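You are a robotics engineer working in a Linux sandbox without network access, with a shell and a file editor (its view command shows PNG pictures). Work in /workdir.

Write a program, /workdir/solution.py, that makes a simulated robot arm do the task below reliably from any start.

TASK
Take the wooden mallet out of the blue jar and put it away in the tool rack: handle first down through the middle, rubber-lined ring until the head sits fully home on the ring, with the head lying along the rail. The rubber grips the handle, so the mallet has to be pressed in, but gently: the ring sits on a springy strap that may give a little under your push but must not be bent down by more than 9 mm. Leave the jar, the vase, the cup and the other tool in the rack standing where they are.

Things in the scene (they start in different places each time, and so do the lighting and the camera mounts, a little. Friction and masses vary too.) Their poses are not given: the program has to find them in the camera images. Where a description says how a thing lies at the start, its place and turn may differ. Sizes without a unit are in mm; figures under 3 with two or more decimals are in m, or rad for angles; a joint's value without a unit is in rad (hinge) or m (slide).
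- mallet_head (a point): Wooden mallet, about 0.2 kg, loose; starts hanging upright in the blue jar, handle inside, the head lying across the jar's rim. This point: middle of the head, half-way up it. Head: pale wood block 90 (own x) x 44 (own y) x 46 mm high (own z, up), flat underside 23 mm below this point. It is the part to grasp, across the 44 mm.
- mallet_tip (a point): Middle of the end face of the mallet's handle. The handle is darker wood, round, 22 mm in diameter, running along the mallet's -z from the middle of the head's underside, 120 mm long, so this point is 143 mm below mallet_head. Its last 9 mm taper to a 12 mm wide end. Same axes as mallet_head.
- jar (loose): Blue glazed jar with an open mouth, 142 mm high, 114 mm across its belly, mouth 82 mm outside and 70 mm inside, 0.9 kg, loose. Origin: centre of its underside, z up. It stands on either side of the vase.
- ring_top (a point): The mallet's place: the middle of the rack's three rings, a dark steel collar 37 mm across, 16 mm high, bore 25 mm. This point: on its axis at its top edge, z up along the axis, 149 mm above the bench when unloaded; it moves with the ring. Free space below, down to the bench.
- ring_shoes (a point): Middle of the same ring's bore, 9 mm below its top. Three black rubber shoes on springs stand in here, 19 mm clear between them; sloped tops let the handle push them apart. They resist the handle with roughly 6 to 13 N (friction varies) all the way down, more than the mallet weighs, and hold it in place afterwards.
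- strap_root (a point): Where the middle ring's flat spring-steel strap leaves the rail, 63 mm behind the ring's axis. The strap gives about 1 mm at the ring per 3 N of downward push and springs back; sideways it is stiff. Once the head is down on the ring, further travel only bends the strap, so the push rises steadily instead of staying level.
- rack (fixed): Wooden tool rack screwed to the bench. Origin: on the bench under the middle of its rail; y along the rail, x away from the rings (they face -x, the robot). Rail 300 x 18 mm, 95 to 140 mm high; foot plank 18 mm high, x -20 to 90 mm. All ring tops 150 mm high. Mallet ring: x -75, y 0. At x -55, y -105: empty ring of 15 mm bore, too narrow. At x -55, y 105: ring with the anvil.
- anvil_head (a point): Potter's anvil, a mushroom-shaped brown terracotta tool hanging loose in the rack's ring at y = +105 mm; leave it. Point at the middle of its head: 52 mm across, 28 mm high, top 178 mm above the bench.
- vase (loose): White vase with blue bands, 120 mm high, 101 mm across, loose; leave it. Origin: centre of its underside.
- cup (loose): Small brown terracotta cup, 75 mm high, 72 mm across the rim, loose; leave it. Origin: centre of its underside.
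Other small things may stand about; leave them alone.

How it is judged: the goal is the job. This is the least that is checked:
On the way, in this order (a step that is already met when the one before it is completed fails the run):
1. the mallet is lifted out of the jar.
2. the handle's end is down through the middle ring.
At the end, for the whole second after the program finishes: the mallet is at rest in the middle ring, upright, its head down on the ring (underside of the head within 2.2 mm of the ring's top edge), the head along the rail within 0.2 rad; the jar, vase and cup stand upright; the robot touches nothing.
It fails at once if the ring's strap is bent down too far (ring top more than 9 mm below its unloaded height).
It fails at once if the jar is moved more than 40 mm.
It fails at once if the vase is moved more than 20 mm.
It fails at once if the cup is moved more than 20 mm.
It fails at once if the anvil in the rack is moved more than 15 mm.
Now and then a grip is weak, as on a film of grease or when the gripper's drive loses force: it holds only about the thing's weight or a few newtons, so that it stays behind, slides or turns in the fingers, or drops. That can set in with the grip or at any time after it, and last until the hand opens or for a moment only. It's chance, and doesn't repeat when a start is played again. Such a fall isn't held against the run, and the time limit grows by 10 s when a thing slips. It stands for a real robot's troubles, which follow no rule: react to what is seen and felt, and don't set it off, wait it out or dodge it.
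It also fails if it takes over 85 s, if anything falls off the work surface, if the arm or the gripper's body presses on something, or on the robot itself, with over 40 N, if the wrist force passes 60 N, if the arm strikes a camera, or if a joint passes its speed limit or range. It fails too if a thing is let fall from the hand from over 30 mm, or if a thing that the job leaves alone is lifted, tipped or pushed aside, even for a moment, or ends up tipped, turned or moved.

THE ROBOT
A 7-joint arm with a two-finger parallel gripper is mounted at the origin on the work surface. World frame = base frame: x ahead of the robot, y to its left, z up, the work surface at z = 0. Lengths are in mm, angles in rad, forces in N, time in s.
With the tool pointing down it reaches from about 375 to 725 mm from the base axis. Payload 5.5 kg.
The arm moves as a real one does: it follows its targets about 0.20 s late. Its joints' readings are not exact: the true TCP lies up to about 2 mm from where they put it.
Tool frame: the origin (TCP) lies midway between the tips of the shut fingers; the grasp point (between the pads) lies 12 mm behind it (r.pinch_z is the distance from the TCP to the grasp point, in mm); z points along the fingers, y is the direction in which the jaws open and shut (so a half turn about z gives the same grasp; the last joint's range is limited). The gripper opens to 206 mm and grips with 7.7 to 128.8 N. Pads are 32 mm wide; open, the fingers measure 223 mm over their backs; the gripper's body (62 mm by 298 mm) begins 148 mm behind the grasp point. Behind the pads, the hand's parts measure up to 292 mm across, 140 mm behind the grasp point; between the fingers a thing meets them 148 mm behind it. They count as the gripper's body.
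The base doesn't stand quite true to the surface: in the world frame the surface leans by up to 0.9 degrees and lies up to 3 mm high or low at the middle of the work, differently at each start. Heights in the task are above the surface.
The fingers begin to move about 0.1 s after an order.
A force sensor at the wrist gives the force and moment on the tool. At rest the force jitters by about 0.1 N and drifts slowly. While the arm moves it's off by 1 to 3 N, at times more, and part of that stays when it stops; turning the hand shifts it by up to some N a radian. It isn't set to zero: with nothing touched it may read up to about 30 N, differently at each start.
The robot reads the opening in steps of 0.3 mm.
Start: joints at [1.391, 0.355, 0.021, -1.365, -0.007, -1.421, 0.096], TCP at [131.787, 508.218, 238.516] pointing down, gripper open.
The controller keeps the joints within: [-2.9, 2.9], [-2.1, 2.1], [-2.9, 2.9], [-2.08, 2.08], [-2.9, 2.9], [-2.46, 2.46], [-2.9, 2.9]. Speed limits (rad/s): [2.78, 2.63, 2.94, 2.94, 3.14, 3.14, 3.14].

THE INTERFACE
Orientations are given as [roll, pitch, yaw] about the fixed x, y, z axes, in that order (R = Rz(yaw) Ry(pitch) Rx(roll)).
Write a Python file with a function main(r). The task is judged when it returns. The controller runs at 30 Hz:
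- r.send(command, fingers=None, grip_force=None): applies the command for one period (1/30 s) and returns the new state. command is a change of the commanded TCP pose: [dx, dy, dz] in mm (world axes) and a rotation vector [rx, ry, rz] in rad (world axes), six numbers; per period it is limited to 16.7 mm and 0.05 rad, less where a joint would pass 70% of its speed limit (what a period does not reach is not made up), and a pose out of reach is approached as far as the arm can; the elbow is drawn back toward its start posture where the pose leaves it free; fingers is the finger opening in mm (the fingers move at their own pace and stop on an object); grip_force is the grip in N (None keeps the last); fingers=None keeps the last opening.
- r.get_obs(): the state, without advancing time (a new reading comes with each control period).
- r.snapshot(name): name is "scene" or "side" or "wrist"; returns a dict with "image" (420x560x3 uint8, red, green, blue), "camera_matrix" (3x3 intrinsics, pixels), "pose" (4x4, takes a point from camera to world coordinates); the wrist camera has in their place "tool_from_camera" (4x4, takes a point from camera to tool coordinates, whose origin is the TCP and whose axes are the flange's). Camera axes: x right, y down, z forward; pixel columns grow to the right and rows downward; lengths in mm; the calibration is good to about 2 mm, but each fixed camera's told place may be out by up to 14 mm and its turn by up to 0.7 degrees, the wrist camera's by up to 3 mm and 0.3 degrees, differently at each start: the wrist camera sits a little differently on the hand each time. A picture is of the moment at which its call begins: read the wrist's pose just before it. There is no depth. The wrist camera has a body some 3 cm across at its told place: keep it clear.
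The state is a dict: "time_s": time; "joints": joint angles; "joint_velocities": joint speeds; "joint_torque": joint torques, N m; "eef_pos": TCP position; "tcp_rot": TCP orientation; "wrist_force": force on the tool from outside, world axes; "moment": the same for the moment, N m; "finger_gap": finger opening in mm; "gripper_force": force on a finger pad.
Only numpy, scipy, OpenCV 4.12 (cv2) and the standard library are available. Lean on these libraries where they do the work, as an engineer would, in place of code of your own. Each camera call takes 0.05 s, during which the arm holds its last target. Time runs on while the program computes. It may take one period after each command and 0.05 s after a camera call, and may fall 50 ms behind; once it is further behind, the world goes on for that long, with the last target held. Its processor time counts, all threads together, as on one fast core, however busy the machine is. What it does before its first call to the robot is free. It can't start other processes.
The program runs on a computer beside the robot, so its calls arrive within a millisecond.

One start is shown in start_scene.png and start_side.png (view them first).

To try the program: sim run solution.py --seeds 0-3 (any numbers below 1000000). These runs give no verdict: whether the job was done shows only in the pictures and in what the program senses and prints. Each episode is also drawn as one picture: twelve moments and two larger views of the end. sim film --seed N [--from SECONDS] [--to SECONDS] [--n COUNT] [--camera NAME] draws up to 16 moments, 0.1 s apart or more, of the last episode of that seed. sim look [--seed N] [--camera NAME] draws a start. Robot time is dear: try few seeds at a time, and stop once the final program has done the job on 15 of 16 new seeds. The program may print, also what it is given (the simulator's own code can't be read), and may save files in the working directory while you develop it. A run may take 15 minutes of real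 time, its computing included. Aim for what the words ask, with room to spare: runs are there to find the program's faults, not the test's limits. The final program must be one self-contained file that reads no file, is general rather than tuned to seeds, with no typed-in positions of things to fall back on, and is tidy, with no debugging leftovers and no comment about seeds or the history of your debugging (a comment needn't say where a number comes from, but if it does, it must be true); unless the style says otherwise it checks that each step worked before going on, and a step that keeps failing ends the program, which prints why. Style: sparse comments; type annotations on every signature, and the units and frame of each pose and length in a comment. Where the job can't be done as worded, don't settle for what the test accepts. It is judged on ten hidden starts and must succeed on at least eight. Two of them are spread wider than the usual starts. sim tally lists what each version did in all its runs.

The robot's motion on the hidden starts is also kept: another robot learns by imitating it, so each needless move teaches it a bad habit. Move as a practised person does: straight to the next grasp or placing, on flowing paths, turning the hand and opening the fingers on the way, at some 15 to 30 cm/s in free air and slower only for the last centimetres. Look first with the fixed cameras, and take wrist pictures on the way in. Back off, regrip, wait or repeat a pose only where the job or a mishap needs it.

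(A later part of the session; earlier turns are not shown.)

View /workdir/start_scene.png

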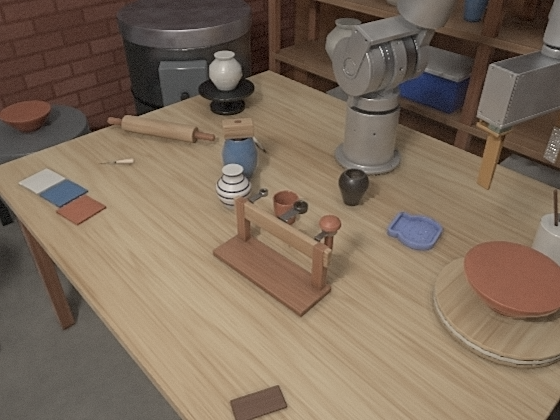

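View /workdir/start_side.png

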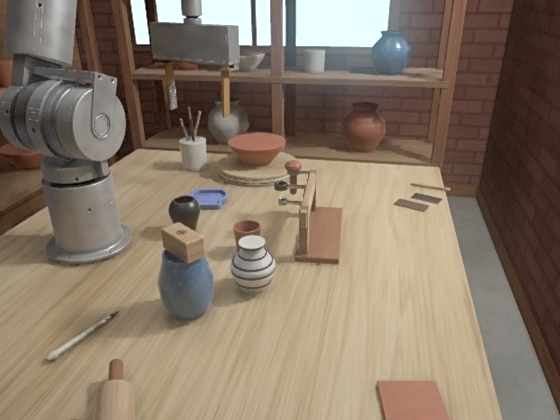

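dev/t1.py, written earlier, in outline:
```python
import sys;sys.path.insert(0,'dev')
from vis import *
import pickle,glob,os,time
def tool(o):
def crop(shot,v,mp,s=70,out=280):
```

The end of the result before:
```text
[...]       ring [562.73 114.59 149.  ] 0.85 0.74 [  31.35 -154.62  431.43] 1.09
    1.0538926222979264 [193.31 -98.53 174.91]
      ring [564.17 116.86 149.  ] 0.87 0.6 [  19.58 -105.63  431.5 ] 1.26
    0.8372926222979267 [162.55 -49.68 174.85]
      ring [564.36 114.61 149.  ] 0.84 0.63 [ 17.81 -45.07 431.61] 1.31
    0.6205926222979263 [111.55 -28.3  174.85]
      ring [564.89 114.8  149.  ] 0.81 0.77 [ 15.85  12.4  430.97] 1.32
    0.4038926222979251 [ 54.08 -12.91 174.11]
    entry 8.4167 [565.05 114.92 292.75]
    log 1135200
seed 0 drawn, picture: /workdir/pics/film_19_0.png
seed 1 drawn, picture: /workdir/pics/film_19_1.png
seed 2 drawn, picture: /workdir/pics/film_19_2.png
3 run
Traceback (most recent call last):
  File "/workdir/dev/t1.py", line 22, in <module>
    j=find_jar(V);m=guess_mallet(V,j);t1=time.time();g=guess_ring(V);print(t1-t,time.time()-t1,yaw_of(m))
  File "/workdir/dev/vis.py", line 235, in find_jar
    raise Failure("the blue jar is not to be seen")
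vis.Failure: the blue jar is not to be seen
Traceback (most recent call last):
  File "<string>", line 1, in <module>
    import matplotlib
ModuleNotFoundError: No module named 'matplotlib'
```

```bash
cd /workdir; cat > dev/lg.py <<'E'
import pickle,sys,numpy as np
np.set_printoptions(precision=2,suppress=True,linewidth=200,floatmode='fixed')
L=pickle.load(open(f'data/run_{sys.argv[1]}.pkl','rb'));a,b,n=map(float,sys.argv[2:5])
for c,o in [x for x in L['log'] if a<=x[1]['time_s']<=b][::int(n)]:
    print('%.2f'%o['time_s'],c[:3,3],o['eef_pos'],(o['wrist_force']-L['log'][0][1]['wrist_force']).round(1),o['moment']-L['log'][0][1]['moment'],'%.1f %.1f'%(o['finger_gap'],o['gripper_force']))
E
python3 dev/lg.py 1165694 4.3 6 1;echo; python3 dev/lg.py 1167732 4.1 5 2; python3 dev/lg.py 1167732 6.7 14 2
```

View /workdir/pics/film_19_0.png

```text
4.31 [ 437.02 -221.12  168.52] [ 440.82 -217.12  193.41] [ 0.50  0.50 -2.00] [0.04 0.17 0.08] 80.1 0.0
4.34 [ 436.40 -221.52  166.46] [ 439.16 -217.84  189.19] [-0.10  0.60 -0.30] [0.07 0.13 0.07] 80.1 0.0
4.38 [ 435.91 -221.84  164.61] [ 438.17 -219.09  185.55] [0.60 0.20 0.90] [-0.01  0.07  0.06] 80.1 0.0
4.41 [ 435.52 -222.09  162.96] [ 437.51 -220.51  182.31] [-0.20  0.60  1.10] [-0.02  0.00  0.06] 80.1 0.0
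4.44 [ 435.20 -222.30  161.51] [ 436.89 -221.87  179.36] [ 0.20 -0.40  0.50] [-0.02  0.01  0.04] 80.1 0.0
4.47 [ 434.95 -222.46  160.22] [ 436.22 -223.10  176.68] [0.40 0.10 0.00] [-0.04  0.01  0.03] 80.1 0.0
4.51 [ 434.75 -222.59  159.39] [ 435.51 -224.17  174.24] [0.10 0.50 0.30] [-0.05  0.04  0.01] 80.1 0.0
4.54 [ 434.59 -222.70  158.71] [ 434.81 -225.06  172.03] [ 1.00 -0.40  0.70] [-0.06  0.04  0.01] 80.1 0.0
4.58 [ 434.46 -222.78  158.45] [ 434.17 -225.76  170.05] [ 0.80 -0.70  0.70] [-0.05  0.04 -0.01] 80.1 0.0
4.61 [ 434.36 -222.85  158.44] [ 433.63 -226.26  168.31] [ 0.70 -0.70  0.30] [-0.03  0.06 -0.01] 80.1 0.0
4.64 [ 434.27 -222.90  158.43] [ 433.21 -226.56  166.83] [ 0.90 -0.70 -0.30] [-0.04  0.05 -0.00] 80.1 0.0
4.67 [ 434.21 -222.94  158.43] [ 432.90 -226.68  165.62] [ 0.20 -1.30 -0.90] [-0.04  0.05 -0.00] 80.1 0.0
4.71 [ 434.21 -222.94  158.43] [ 432.71 -226.68  164.69] [ 0.40 -1.40 -0.70] [ 0.00  0.05 -0.00] 80.1 0.0
4.74 [ 434.21 -222.94  158.43] [ 432.61 -226.66  164.01] [ 0.40 -0.30 -0.40] [-0.01  0.03 -0.01] 80.1 0.0
4.78 [ 434.21 -222.94  158.43] [ 432.56 -226.66  163.58] [-0.00 -0.40  0.00] [0.01 0.03 0.00] 80.1 0.0
4.81 [ 434.21 -222.94  158.43] [ 432.55 -226.71  163.27] [-0.10 -0.10  0.10] [ 0.02  0.03 -0.01] 77.2 0.0
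4.84 [ 434.21 -222.94  158.43] [ 432.56 -226.76  163.02] [ 0.10 -0.10 -0.00] [-0.01  0.02 -0.01] 71.5 0.0
4.88 [ 434.21 -222.94  158.43] [ 432.57 -226.80  162.81] [-0.10 -0.60  0.30] [-0.03  0.05 -0.01] 64.1 0.0
4.91 [ 434.21 -222.94  158.43] [ 432.65 -226.62  162.56] [-0.70 -0.90  0.20] [-0.05  0.07 -0.00] 56.5 0.0
4.94 [ 434.21 -222.94  158.43] [ 432.94 -226.10  162.21] [ 0.90 -1.80  2.40] [-0.68 -1.34 -0.11] 48.2 3.8
4.97 [ 434.21 -222.94  158.43] [ 433.46 -225.45  161.96] [-7.50 -8.10 34.60] [-1.61  2.44  0.08] 43.7 59.8
5.06 [ 434.21 -222.94  159.41] [ 433.95 -225.33  161.86] [-17.20  -3.30  68.40] [-0.50  5.32 -0.06] 43.7 60.0

4.12 [560.83 -82.21 157.33] [560.12 -80.29 168.30] [ 4.00 -3.40 -0.60] [-0.13  0.06  0.06] 80.1 0.0
4.18 [560.90 -82.27 156.93] [560.14 -80.43 163.84] [ 3.60 -4.00 -0.70] [-0.18  0.08  0.04] 80.1 0.0
4.25 [560.90 -82.27 156.93] [560.20 -80.91 160.90] [ 3.50 -3.70 -0.30] [-0.20  0.07  0.03] 80.1 0.0
4.32 [560.90 -82.27 156.93] [560.45 -81.26 159.28] [ 3.40 -3.20 -0.40] [-0.21  0.08  0.04] 71.5 0.0
4.38 [560.90 -82.27 156.93] [560.79 -81.52 158.22] [ 2.80 -3.00 -0.30] [-0.19  0.08  0.05] 56.5 0.0
4.45 [560.90 -82.27 156.93] [561.05 -81.72 157.47] [-0.90  0.50 29.40] [1.29 1.56 0.06] 43.7 59.8
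4.57 [560.90 -82.27 158.90] [561.68 -82.03 157.44] [-2.80 -1.00 36.00] [0.79 2.02 0.07] 43.7 60.0
4.63 [560.90 -82.27 162.99] [561.92 -82.15 157.47] [-3.40  0.10 31.20] [1.17 2.13 0.08] 43.7 60.0
4.70 [560.90 -82.27 169.96] [562.31 -82.20 157.62] [ 3.00 -3.50 -1.90] [-0.20  0.12  0.05] 43.7 60.0
4.77 [560.90 -82.27 179.61] [562.25 -82.03 158.29] [ 4.70 -4.00 -3.30] [-0.19 -0.19  0.04] 43.7 60.0
4.83 [560.90 -82.27 191.94] [558.69 -81.59 161.38] [ 2.80 -3.20 -5.30] [-0.17  0.16  0.05] 43.7 60.0
4.90 [560.90 -82.27 206.94] [556.74 -81.36 168.93] [ 2.70 -3.80 -4.00] [-0.16  0.24  0.05] 43.7 60.0
4.97 [560.90 -82.27 224.40] [557.84 -81.47 180.37] [ 3.90 -3.20 -2.90] [-0.19  0.07  0.05] 43.7 60.0
6.72 [613.20 142.28 300.70] [610.22 128.38 314.04] [ 0.10 -0.40 -1.80] [0.01 0.17 0.01] 43.7 60.0
6.78 [613.27 143.01 297.34] [611.20 134.96 310.10] [-0.20  0.30 -2.40] [0.10 0.02 0.01] 43.7 60.0
6.85 [613.26 143.26 294.63] [612.77 140.10 306.13] [ 1.70  1.50 -1.30] [ 0.21 -0.07  0.01] 43.7 60.0
6.92 [613.23 143.30 292.78] [613.07 142.08 302.20] [-0.50  1.40 -1.60] [ 0.15 -0.00  0.01] 43.7 60.0
6.98 [613.23 143.30 291.12] [612.97 141.46 298.77] [ 0.20  0.70 -2.10] [0.05 0.01 0.00] 43.7 60.0
7.05 [613.23 143.30 289.45] [612.98 140.56 296.09] [ 0.20 -0.80 -2.00] [-0.08  0.02  0.01] 43.7 60.0
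7.12 [613.23 143.30 287.78] [613.12 140.82 293.98] [-0.10  0.30 -1.90] [-0.02  0.02 -0.00] 43.7 60.0
7.18 [613.23 143.30 286.12] [613.49 141.46 292.20] [ 0.00  0.40 -1.60] [-0.01  0.01 -0.01] 43.7 60.0
7.25 [613.23 143.30 284.45] [613.76 142.13 290.46] [ 0.20  0.40 -2.50] [ 0.00 -0.00 -0.00] 43.7 60.0
7.32 [613.23 143.30 282.78] [613.78 142.67 288.61] [ 0.60  0.30 -2.00] [ 0.00  0.00 -0.01] 43.7 60.0
7.38 [613.23 143.30 281.12] [613.65 143.02 286.70] [ 0.20  0.20 -1.90] [-0.00 -0.00 -0.01] 43.7 60.0
7.45 [613.23 143.30 279.45] [613.50 143.22 284.82] [ 0.10  0.60 -2.20] [-0.01  0.00  0.01] 43.7 60.0
7.52 [613.23 143.30 277.78] [613.42 143.35 283.03] [ 0.40  0.20 -2.20] [-0.00  0.00 -0.01] 43.7 60.0
7.58 [613.23 143.30 276.12] [613.39 143.45 281.31] [ 0.70  0.20 -2.40] [-0.00  0.01  0.01] 43.7 60.0
7.65 [613.23 143.30 274.45] [613.40 143.54 279.64] [-0.10 -0.10 -2.20] [-0.00  0.00  0.01] 43.7 60.0
7.72 [613.23 143.30 272.78] [613.41 143.60 277.98] [ 0.20  0.60 -1.70] [ 0.08  0.03 -0.00] 43.7 60.0
7.78 [613.23 143.30 271.12] [613.34 143.70 276.33] [-0.30  1.00  0.50] [0.19 0.34 0.01] 43.7 60.0
7.85 [613.23 143.30 269.45] [613.27 143.73 274.77] [-1.10  0.80  4.30] [0.27 0.66 0.02] 43.7 60.0
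7.92 [613.22 143.30 267.78] [613.25 143.76 273.25] [-2.30  1.70  8.30] [0.34 1.06 0.01] 43.7 60.0
7.98 [613.15 143.30 266.12] [613.24 143.76 271.76] [-3.20  0.70 10.60] [0.38 1.23 0.02] 43.7 60.0
8.05 [613.03 143.30 264.45] [613.32 143.75 270.26] [-2.80  1.20 12.40] [0.35 1.25 0.01] 43.7 60.0
8.12 [612.90 143.30 262.78] [613.45 143.72 268.73] [-2.80  1.00 14.90] [0.34 1.16 0.02] 43.7 60.0
8.18 [612.80 143.30 261.05] [613.60 143.72 267.00] [-0.80  0.50  3.20] [0.04 0.42 0.01] 43.7 60.0
8.25 [612.77 143.30 259.06] [613.56 143.67 265.15] [-0.10  0.00  7.00] [0.18 0.14 0.01] 43.7 60.0
8.32 [612.77 143.30 256.75] [613.49 143.65 263.39] [-0.60  0.20  8.10] [0.17 0.30 0.00] 43.7 60.0
8.38 [612.77 143.30 254.08] [613.49 143.66 261.61] [-1.00  0.10  8.50] [0.14 0.37 0.01] 43.7 60.0
8.45 [612.76 143.30 250.99] [613.55 143.68 259.66] [-1.30  0.20  8.30] [ 0.12  0.39 -0.01] 43.7 60.0
8.52 [612.75 143.30 247.43] [613.60 143.70 257.41] [-1.20  0.80  7.80] [0.12 0.44 0.02] 43.7 60.0
8.58 [612.73 143.30 243.31] [613.63 143.73 254.72] [-0.90  0.40  7.40] [0.11 0.46 0.01] 43.7 60.0
8.65 [612.73 143.30 238.68] [613.65 143.74 251.45] [-1.00 -1.00  7.30] [0.11 0.46 0.02] 43.7 60.0
8.72 [612.73 143.30 234.02] [613.66 143.76 247.69] [-0.70  0.10  8.80] [0.11 0.42 0.02] 43.7 60.0
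8.78 [612.73 143.30 229.35] [613.63 143.76 243.52] [0.50 0.50 7.70] [0.15 0.39 0.00] 43.7 60.0
8.85 [612.73 143.30 224.68] [613.57 143.75 239.08] [-1.40  0.80  7.10] [0.18 0.32 0.01] 43.7 60.0
8.92 [612.72 143.30 220.02] [613.52 143.73 234.51] [-0.90  0.60  8.30] [0.21 0.29 0.02] 43.7 60.0
8.98 [612.71 143.30 215.35] [613.48 143.74 229.90] [-0.80  0.20  8.50] [0.23 0.26 0.02] 43.7 60.0
9.05 [612.69 143.30 210.68] [613.47 143.75 225.26] [-1.20 -0.00  8.00] [0.24 0.26 0.01] 43.7 60.0
9.12 [612.68 143.30 206.02] [613.47 143.77 220.62] [-1.00  0.20  8.20] [0.25 0.26 0.01] 43.7 60.0
9.18 [612.67 143.30 201.35] [613.46 143.78 215.96] [-0.40  0.40  7.80] [0.25 0.24 0.01] 43.7 60.0
9.25 [612.67 143.30 196.68] [613.45 143.80 211.30] [-0.40  0.70  7.80] [0.27 0.24 0.00] 43.7 60.0
9.32 [612.67 143.30 192.02] [613.44 143.81 206.64] [-0.40  0.70  7.30] [0.29 0.24 0.01] 43.7 60.0
9.38 [612.67 143.30 187.35] [613.44 143.82 201.98] [-0.60  0.50  8.10] [0.30 0.24 0.01] 43.7 60.0
9.45 [612.67 143.30 182.97] [613.45 143.84 197.31] [-0.40  1.00  8.30] [ 0.31  0.24 -0.00] 43.7 60.0
9.52 [612.67 143.30 179.36] [613.43 143.84 192.67] [-0.90  1.20  7.30] [ 0.31  0.20 -0.00] 43.7 60.0
9.58 [612.67 143.30 176.37] [613.36 143.83 188.21] [0.20 1.10 7.60] [0.35 0.14 0.02] 43.7 60.0
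9.65 [612.67 143.30 173.91] [613.26 143.82 184.14] [0.60 0.40 7.60] [0.39 0.06 0.01] 43.7 60.0
9.72 [612.67 143.30 171.87] [613.20 143.81 180.62] [-0.60  1.00  6.90] [ 0.39  0.04 -0.00] 43.7 60.0
9.78 [612.67 143.30 170.19] [613.19 143.82 177.66] [-0.10  1.30  7.30] [0.40 0.08 0.01] 43.7 60.0
9.85 [612.67 143.30 168.80] [613.21 143.84 175.20] [-0.20  1.20  7.90] [0.39 0.09 0.02] 43.7 60.0
9.92 [612.67 143.30 167.66] [613.24 143.85 173.16] [-0.30  1.50  7.20] [0.39 0.13 0.01] 43.7 60.0
9.98 [612.67 143.30 166.71] [613.27 143.87 171.46] [-0.90  1.50  7.20] [ 0.38  0.14 -0.00] 43.7 60.0
10.05 [612.67 143.30 165.93] [613.29 143.87 170.05] [-0.50  1.70  7.30] [ 0.39  0.16 -0.01] 43.7 60.0
10.12 [612.67 143.30 165.28] [613.31 143.88 168.89] [0.10 1.30 7.30] [0.38 0.17 0.00] 43.7 60.0
10.18 [612.67 143.30 164.75] [613.33 143.89 167.92] [-0.40  1.60  7.50] [0.39 0.18 0.01] 43.7 60.0
10.25 [612.67 143.30 164.28] [613.34 143.90 167.12] [-0.90  1.30  7.70] [0.39 0.19 0.01] 43.7 60.0
10.32 [612.67 143.30 163.82] [613.35 143.90 166.45] [-0.50  0.90  7.60] [0.37 0.20 0.00] 43.7 60.0
10.38 [612.67 143.30 163.35] [613.37 143.91 165.89] [-0.60  1.20  7.70] [0.38 0.23 0.02] 43.7 60.0
10.45 [612.67 143.30 162.88] [613.39 143.91 165.38] [-0.70  1.50  7.50] [0.38 0.25 0.00] 43.7 60.0
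10.52 [612.67 143.30 162.42] [613.40 143.92 164.90] [-0.60  1.20  7.90] [0.39 0.24 0.01] 43.7 60.0
10.58 [612.67 143.30 161.95] [613.42 143.92 164.44] [-1.10  1.30  9.80] [0.41 0.33 0.01] 43.7 60.0
10.65 [612.66 143.30 161.48] [613.43 143.92 164.08] [-1.70  1.30 12.60] [0.43 0.48 0.01] 43.7 60.0
10.72 [612.65 143.30 161.25] [613.44 143.92 163.79] [-2.60  1.30 15.10] [0.43 0.68 0.01] 43.7 60.0
10.78 [612.65 143.30 161.25] [613.46 143.92 163.53] [-3.70  1.30 16.90] [0.47 0.83 0.03] 43.7 60.0
10.85 [612.65 143.30 161.25] [613.46 143.92 163.35] [-3.60  1.50 18.20] [0.45 0.81 0.02] 43.7 60.0
10.92 [612.65 143.30 161.25] [613.47 143.92 163.27] [-3.90  1.60 18.90] [0.46 0.93 0.02] 43.7 60.0
10.98 [612.65 143.30 161.25] [613.46 143.92 163.23] [-4.00  1.70 19.20] [0.46 0.92 0.02] 43.7 60.0
11.05 [612.65 143.30 161.75] [613.46 143.92 163.18] [-3.80  1.70 19.30] [0.48 0.88 0.03] 43.7 60.0
11.12 [612.65 143.30 164.19] [613.44 143.91 163.15] [-2.70  1.90 19.30] [0.59 0.46 0.03] 43.7 60.0
11.18 [612.65 143.30 165.95] [613.42 143.90 163.17] [-1.60  2.10 19.10] [0.59 0.16 0.04] 43.7 60.0
11.25 [612.65 143.30 166.00] [613.42 143.91 163.17] [-1.40  1.40 19.00] [0.40 0.08 0.02] 43.7 60.0
11.32 [612.65 143.30 166.00] [613.51 143.95 163.30] [-4.30  0.30 17.00] [0.11 1.03 0.01] 43.7 60.0
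11.38 [612.65 143.30 166.00] [613.53 143.94 163.63] [-2.90  0.10 14.20] [0.07 0.70 0.01] 43.7 60.0
11.45 [612.65 143.30 166.00] [613.52 143.95 163.95] [-2.40  0.10 11.70] [0.03 0.65 0.01] 43.7 60.0
11.57 [612.65 143.30 166.00] [613.48 143.94 164.21] [-1.80  0.80 10.30] [0.21 0.53 0.02] 43.7 60.0
11.63 [612.65 143.30 166.00] [613.46 143.94 164.27] [-1.60  0.60 10.20] [0.21 0.48 0.00] 43.7 60.0
11.70 [612.65 143.30 166.00] [613.38 143.96 164.23] [0.20 0.10 0.10] [-0.00  0.01  0.02] 52.3 0.0
11.77 [612.65 143.30 166.00] [612.77 143.76 164.31] [-0.00 -0.30 -0.10] [-0.01  0.04  0.01] 67.3 0.0
11.83 [612.65 143.30 166.00] [612.41 143.61 164.72] [-0.10 -0.10 -0.30] [-0.01  0.02  0.00] 76.9 0.0
11.90 [612.65 143.30 166.51] [612.68 143.65 165.30] [ 0.60 -0.10 -0.10] [-0.01  0.01 -0.00] 79.1 0.0
11.97 [612.65 143.30 169.49] [612.95 143.70 165.85] [ 0.60  0.10 -0.20] [-0.00 -0.01  0.01] 79.8 0.0
12.03 [612.65 143.30 175.16] [612.71 143.61 166.51] [ 0.30 -0.20 -0.80] [ 0.01 -0.00  0.01] 80.1 0.0
12.10 [612.65 143.30 183.50] [611.97 143.22 167.89] [ 0.30  0.20 -1.20] [-0.00  0.01  0.01] 80.1 0.0
12.17 [612.65 143.30 194.45] [611.11 142.64 170.69] [ 0.10 -0.10 -1.70] [-0.00  0.01  0.01] 80.1 0.0
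12.23 [612.65 143.30 204.88] [610.50 142.00 175.78] [ 0.10 -0.30 -1.50] [-0.07 -0.00 -0.00] 80.1 0.0
12.30 [612.65 143.30 213.15] [610.57 142.58 184.09] [-0.30 -0.30 -1.40] [-0.08  0.00 -0.00] 80.1 0.0
12.37 [612.65 143.30 219.68] [611.35 144.68 194.02] [ 0.30  0.70 -1.20] [-0.02 -0.01  0.00] 80.1 0.0
12.43 [612.65 143.30 224.86] [612.07 146.98 203.55] [-0.30  1.00  1.20] [ 0.04 -0.02  0.01] 80.1 0.0
12.50 [612.65 143.30 228.96] [612.56 147.87 211.71] [-0.10  1.80  0.30] [ 0.05 -0.02  0.01] 80.1 0.0
12.57 [612.65 143.30 232.21] [612.82 147.25 218.39] [0.20 1.90 0.60] [-0.01 -0.01 -0.00] 80.1 0.0
12.63 [612.65 143.30 234.78] [612.70 146.37 223.65] [-0.30  0.60  0.90] [-0.01  0.01  0.01] 80.1 0.0
12.70 [612.65 143.30 236.00] [612.50 145.47 227.81] [-0.10 -0.80  0.30] [-0.02  0.02  0.01] 80.1 0.0
```

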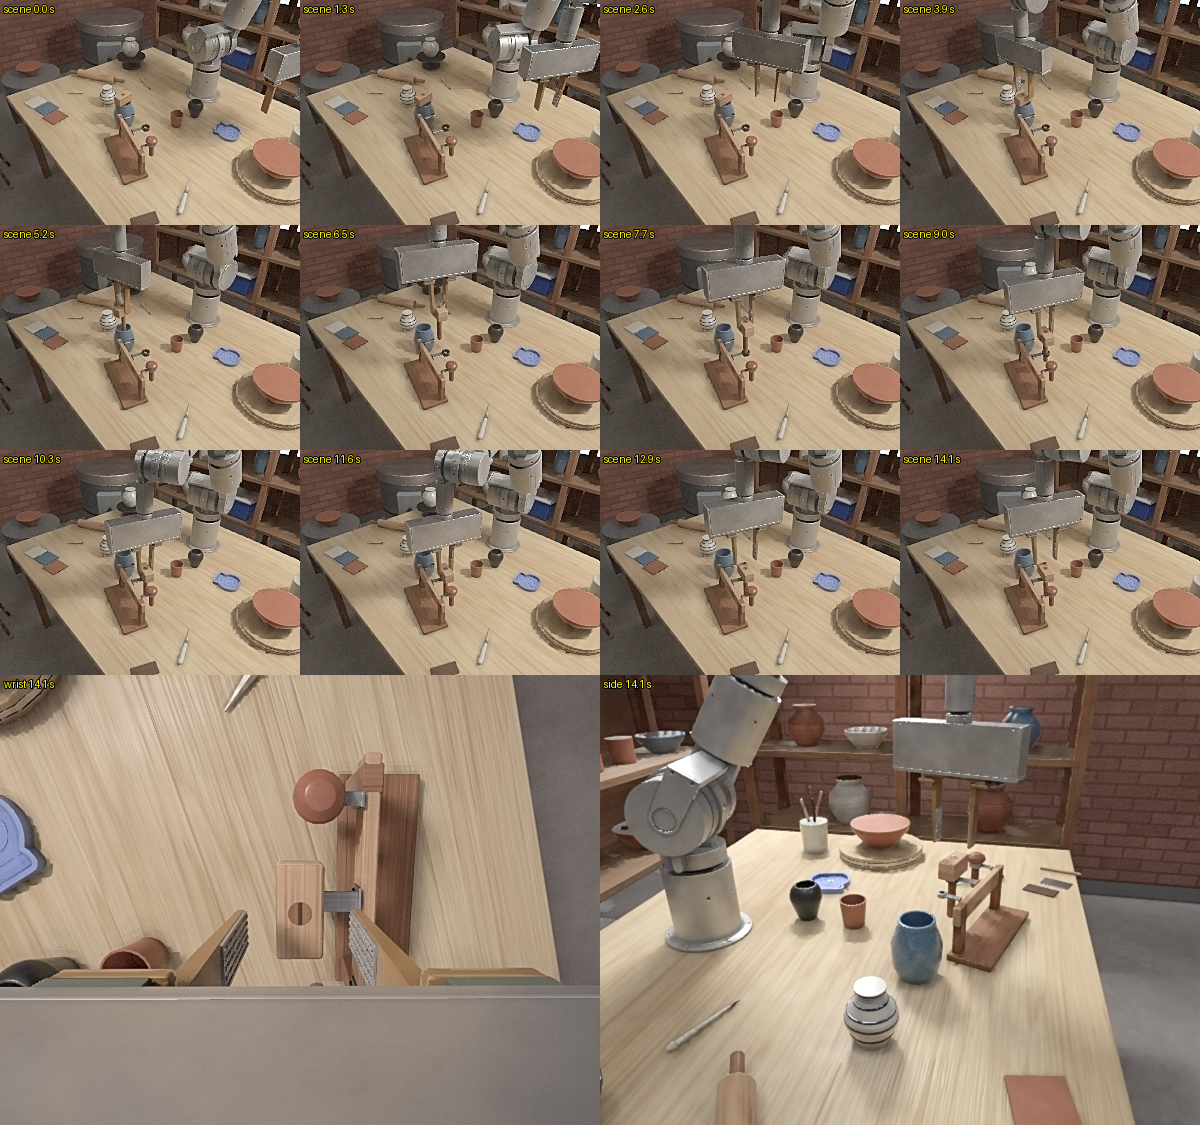

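```bash
cd /workdir; python3 dev/lg.py 1135200 8.3 10.3 2; python3 dev/lg.py 1135200 11.5 14.4 3
python3 - <<'E'
import sys;sys.path.insert(0,'dev')
from t1 import *
ims=[]
for k in (1183732,1142899,1175937):
    d=pickle.load(open(f'data/start_{k}.pkl','rb'))
    for n in('scene','side'):
        p=View(d[n]).plan(np.array([400,0,70.]),500,2.5)
        for c in (1,2): ims.append(cv2.applyColorMap(np.clip((p[...,c]-np.median(p[...,c]))*100+128,0,255).astype(np.uint8),cv2.COLORMAP_TURBO))
mont(ims,4)
E
```

View /workdir/data/m.png

```text
8.32 [564.99 114.68 295.69] [566.19 108.11 307.90] [ 0.20  2.10 -1.70] [ 0.20 -0.00 -0.01] 43.7 59.9
8.38 [565.04 114.90 293.36] [565.55 110.78 303.07] [ 0.30  1.20 -2.20] [ 0.13  0.02 -0.01] 43.7 59.9
8.45 [565.05 114.92 291.91] [565.27 111.12 299.18] [ 0.80 -0.40 -2.70] [ 0.05  0.01 -0.00] 43.7 59.9
8.52 [565.05 114.92 290.25] [565.30 111.07 296.38] [ 0.10 -0.70 -1.80] [-0.06 -0.01 -0.02] 43.7 59.9
8.58 [565.05 114.91 288.58] [565.36 112.01 294.34] [ 0.20 -0.40 -2.60] [ 0.00  0.02 -0.01] 43.7 59.9
8.65 [565.05 114.91 286.91] [565.60 112.99 292.70] [ 0.30 -0.20 -1.60] [ 0.02  0.01 -0.01] 43.7 59.9
8.72 [565.05 114.91 285.25] [565.78 113.69 291.09] [ 0.40 -0.00 -2.10] [ 0.00  0.01 -0.01] 43.7 59.9
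8.78 [565.05 114.91 283.58] [565.74 114.16 289.34] [ 0.10 -0.20 -1.70] [-0.01  0.02 -0.00] 43.7 59.9
8.85 [565.05 114.91 281.91] [565.57 114.46 287.49] [-0.20 -0.10 -1.40] [-0.00  0.03 -0.00] 43.7 59.9
8.92 [565.05 114.91 280.25] [565.41 114.66 285.63] [-0.00  0.00 -1.90] [ 0.00  0.03 -0.01] 43.7 59.9
8.98 [565.05 114.91 278.58] [565.31 114.83 283.84] [-0.10 -0.10 -1.60] [-0.01  0.01 -0.01] 43.7 59.9
9.05 [565.05 114.91 276.91] [565.27 114.98 282.11] [ 0.00 -0.30 -1.50] [-0.01  0.01 -0.02] 43.7 59.9
9.12 [565.05 114.91 275.25] [565.25 115.09 280.43] [ 0.20 -0.10 -1.40] [-0.01 -0.01 -0.02] 43.7 59.9
9.18 [565.05 114.91 273.58] [565.25 115.17 278.76] [ 0.50  0.00 -2.20] [-0.00  0.02 -0.00] 43.7 59.9
9.25 [565.05 114.91 271.91] [565.24 115.22 277.09] [ 0.40  0.30 -1.70] [-0.01  0.01 -0.01] 43.7 59.9
9.32 [565.05 114.91 270.25] [565.22 115.25 275.40] [ 0.00 -0.20 -1.70] [-0.02  0.01 -0.03] 43.7 59.9
9.38 [565.05 114.91 268.58] [565.18 115.23 273.74] [-0.50 -0.40  0.40] [-0.16  0.22 -0.01] 43.7 59.9
9.45 [565.05 114.91 266.91] [565.05 115.05 272.14] [-1.00 -0.80  2.70] [-0.33  0.53  0.00] 43.7 59.9
9.52 [565.05 114.89 265.25] [564.99 114.92 270.60] [-2.20 -1.60  4.90] [-0.44  0.91  0.01] 43.7 59.9
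9.58 [565.02 114.84 263.58] [564.89 114.87 269.05] [-2.80 -1.50  7.70] [-0.44  1.28  0.01] 43.7 60.0
9.65 [564.93 114.79 261.91] [564.82 114.93 267.51] [-3.30 -1.10 10.60] [-0.19  1.62  0.00] 43.7 60.0
9.72 [564.80 114.75 260.06] [564.76 115.06 265.97] [-3.90 -0.40 12.60] [-0.02  1.88 -0.00] 43.7 60.0
9.78 [564.65 114.74 257.91] [564.71 115.14 264.41] [-5.10 -0.50 14.00] [0.03 2.01 0.01] 43.7 60.0
9.85 [564.45 114.74 255.43] [564.75 115.15 262.77] [-4.20  0.00 12.70] [0.02 1.68 0.01] 43.7 60.0
9.92 [564.26 114.74 252.56] [565.09 115.14 260.78] [-2.80 -1.10  8.70] [-0.23  1.14 -0.00] 43.7 60.0
9.98 [564.17 114.72 249.24] [565.06 115.07 258.43] [-2.60 -0.50 11.10] [-0.14  0.99 -0.00] 43.7 59.9
10.05 [564.09 114.70 245.41] [564.99 115.06 255.85] [-2.10 -0.40 11.80] [-0.17  0.92  0.00] 43.7 59.9
10.12 [564.03 114.70 240.98] [564.97 115.06 252.94] [-2.10 -1.10 10.40] [-0.18  0.92  0.00] 43.7 59.9
10.18 [563.97 114.68 236.32] [564.94 115.07 249.54] [-2.70 -1.10 10.50] [-0.16  0.90  0.01] 43.7 59.9
10.25 [563.91 114.65 231.65] [564.89 115.07 245.63] [-2.00 -1.60 10.90] [-0.16  0.84 -0.01] 43.7 59.9
11.52 [563.58 114.57 166.27] [564.17 115.06 170.69] [-1.10  0.20  9.90] [ 0.15  0.45 -0.00] 43.7 59.9
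11.62 [563.58 114.57 165.25] [564.19 115.07 168.86] [-1.20  0.60 10.00] [ 0.15  0.48 -0.00] 43.7 59.9
11.72 [563.58 114.57 164.48] [564.21 115.08 167.47] [-1.20  0.50 10.50] [0.13 0.49 0.01] 43.7 59.9
11.82 [563.57 114.57 163.78] [564.22 115.09 166.43] [-1.30  0.10 10.70] [ 0.15  0.50 -0.01] 43.7 59.9
11.92 [563.56 114.57 163.08] [564.24 115.10 165.60] [-1.60  0.40 10.70] [ 0.16  0.54 -0.01] 43.7 59.9
12.02 [563.54 114.57 162.38] [564.26 115.10 164.87] [-1.70  0.30 10.40] [0.15 0.54 0.00] 43.7 59.9
12.12 [563.51 114.57 161.68] [564.26 115.10 164.15] [-1.40  0.30 10.20] [ 0.15  0.53 -0.01] 43.7 59.9
12.22 [563.50 114.57 160.98] [564.26 115.11 163.45] [-1.20  0.20 10.50] [ 0.15  0.51 -0.00] 43.7 59.9
12.32 [563.50 114.57 160.28] [564.26 115.11 162.75] [-1.50  0.30 10.50] [ 0.15  0.49 -0.01] 43.7 59.9
12.42 [563.48 114.57 159.58] [564.25 115.11 162.05] [-1.50  0.50 10.70] [ 0.15  0.51 -0.00] 43.7 59.9
12.52 [563.47 114.57 158.88] [564.24 115.11 161.35] [-1.30 -0.10 10.20] [ 0.14  0.49 -0.00] 43.7 59.9
12.62 [563.46 114.57 158.18] [564.24 115.12 160.65] [-1.40  0.00 10.60] [ 0.16  0.48 -0.01] 43.7 59.9
12.72 [563.44 114.57 157.48] [564.23 115.12 159.96] [-1.40  0.20 10.70] [ 0.16  0.49 -0.00] 43.7 59.9
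12.82 [563.43 114.57 156.78] [564.22 115.12 159.26] [-1.50  0.50 10.60] [ 0.15  0.47 -0.00] 43.7 59.9
12.92 [563.41 114.57 156.08] [564.22 115.12 158.57] [-2.00  0.50 11.60] [ 0.16  0.50 -0.01] 43.7 59.9
13.02 [563.36 114.57 155.38] [564.23 115.12 158.00] [-2.90  0.60 15.60] [0.24 0.73 0.01] 43.7 59.9
13.12 [563.32 114.57 155.15] [564.24 115.12 157.56] [-3.90  0.70 19.20] [0.27 0.95 0.00] 43.7 59.9
13.22 [563.32 114.57 155.15] [564.23 115.13 157.23] [-4.70  0.70 21.50] [0.31 1.05 0.02] 43.7 59.9
13.32 [563.32 114.57 155.15] [564.25 115.12 157.10] [-4.40  1.00 22.50] [0.33 0.98 0.03] 43.7 59.9
13.42 [563.32 114.57 155.65] [564.24 115.12 156.99] [-4.20  0.90 23.40] [0.38 0.79 0.02] 43.7 59.9
13.52 [563.32 114.57 159.43] [564.19 115.10 156.96] [-1.10  1.70 23.30] [ 0.58 -0.16  0.01] 43.7 59.9
13.62 [563.32 114.57 160.81] [564.20 115.11 157.05] [-2.00  0.70 22.50] [0.33 0.20 0.00] 43.7 59.9
13.72 [563.32 114.57 160.81] [564.27 115.13 157.63] [-2.20 -0.10 16.60] [0.12 0.49 0.00] 43.7 59.9
13.82 [563.32 114.57 160.81] [564.23 115.13 158.32] [-1.50 -0.20 12.20] [ 0.06  0.46 -0.01] 43.7 59.9
13.97 [563.32 114.57 160.81] [564.16 115.12 158.70] [-0.60  0.10 10.30] [ 0.10  0.23 -0.01] 43.7 59.9
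14.07 [563.32 114.57 160.81] [564.00 115.22 158.71] [0.80 0.10 0.10] [ 0.02 -0.03 -0.02] 52.3 0.0
14.17 [563.32 114.57 160.81] [562.87 114.95 158.97] [ 0.40 -0.10  0.20] [-0.02  0.05 -0.01] 73.7 0.0
14.27 [563.32 114.57 161.32] [563.16 114.95 159.83] [ 0.00  0.30 -0.00] [ 0.01  0.02 -0.01] 79.1 0.0
14.37 [563.32 114.57 166.81] [563.47 114.97 160.70] [ 0.60 -0.00 -0.20] [-0.00 -0.01 -0.00] 79.8 0.0
```

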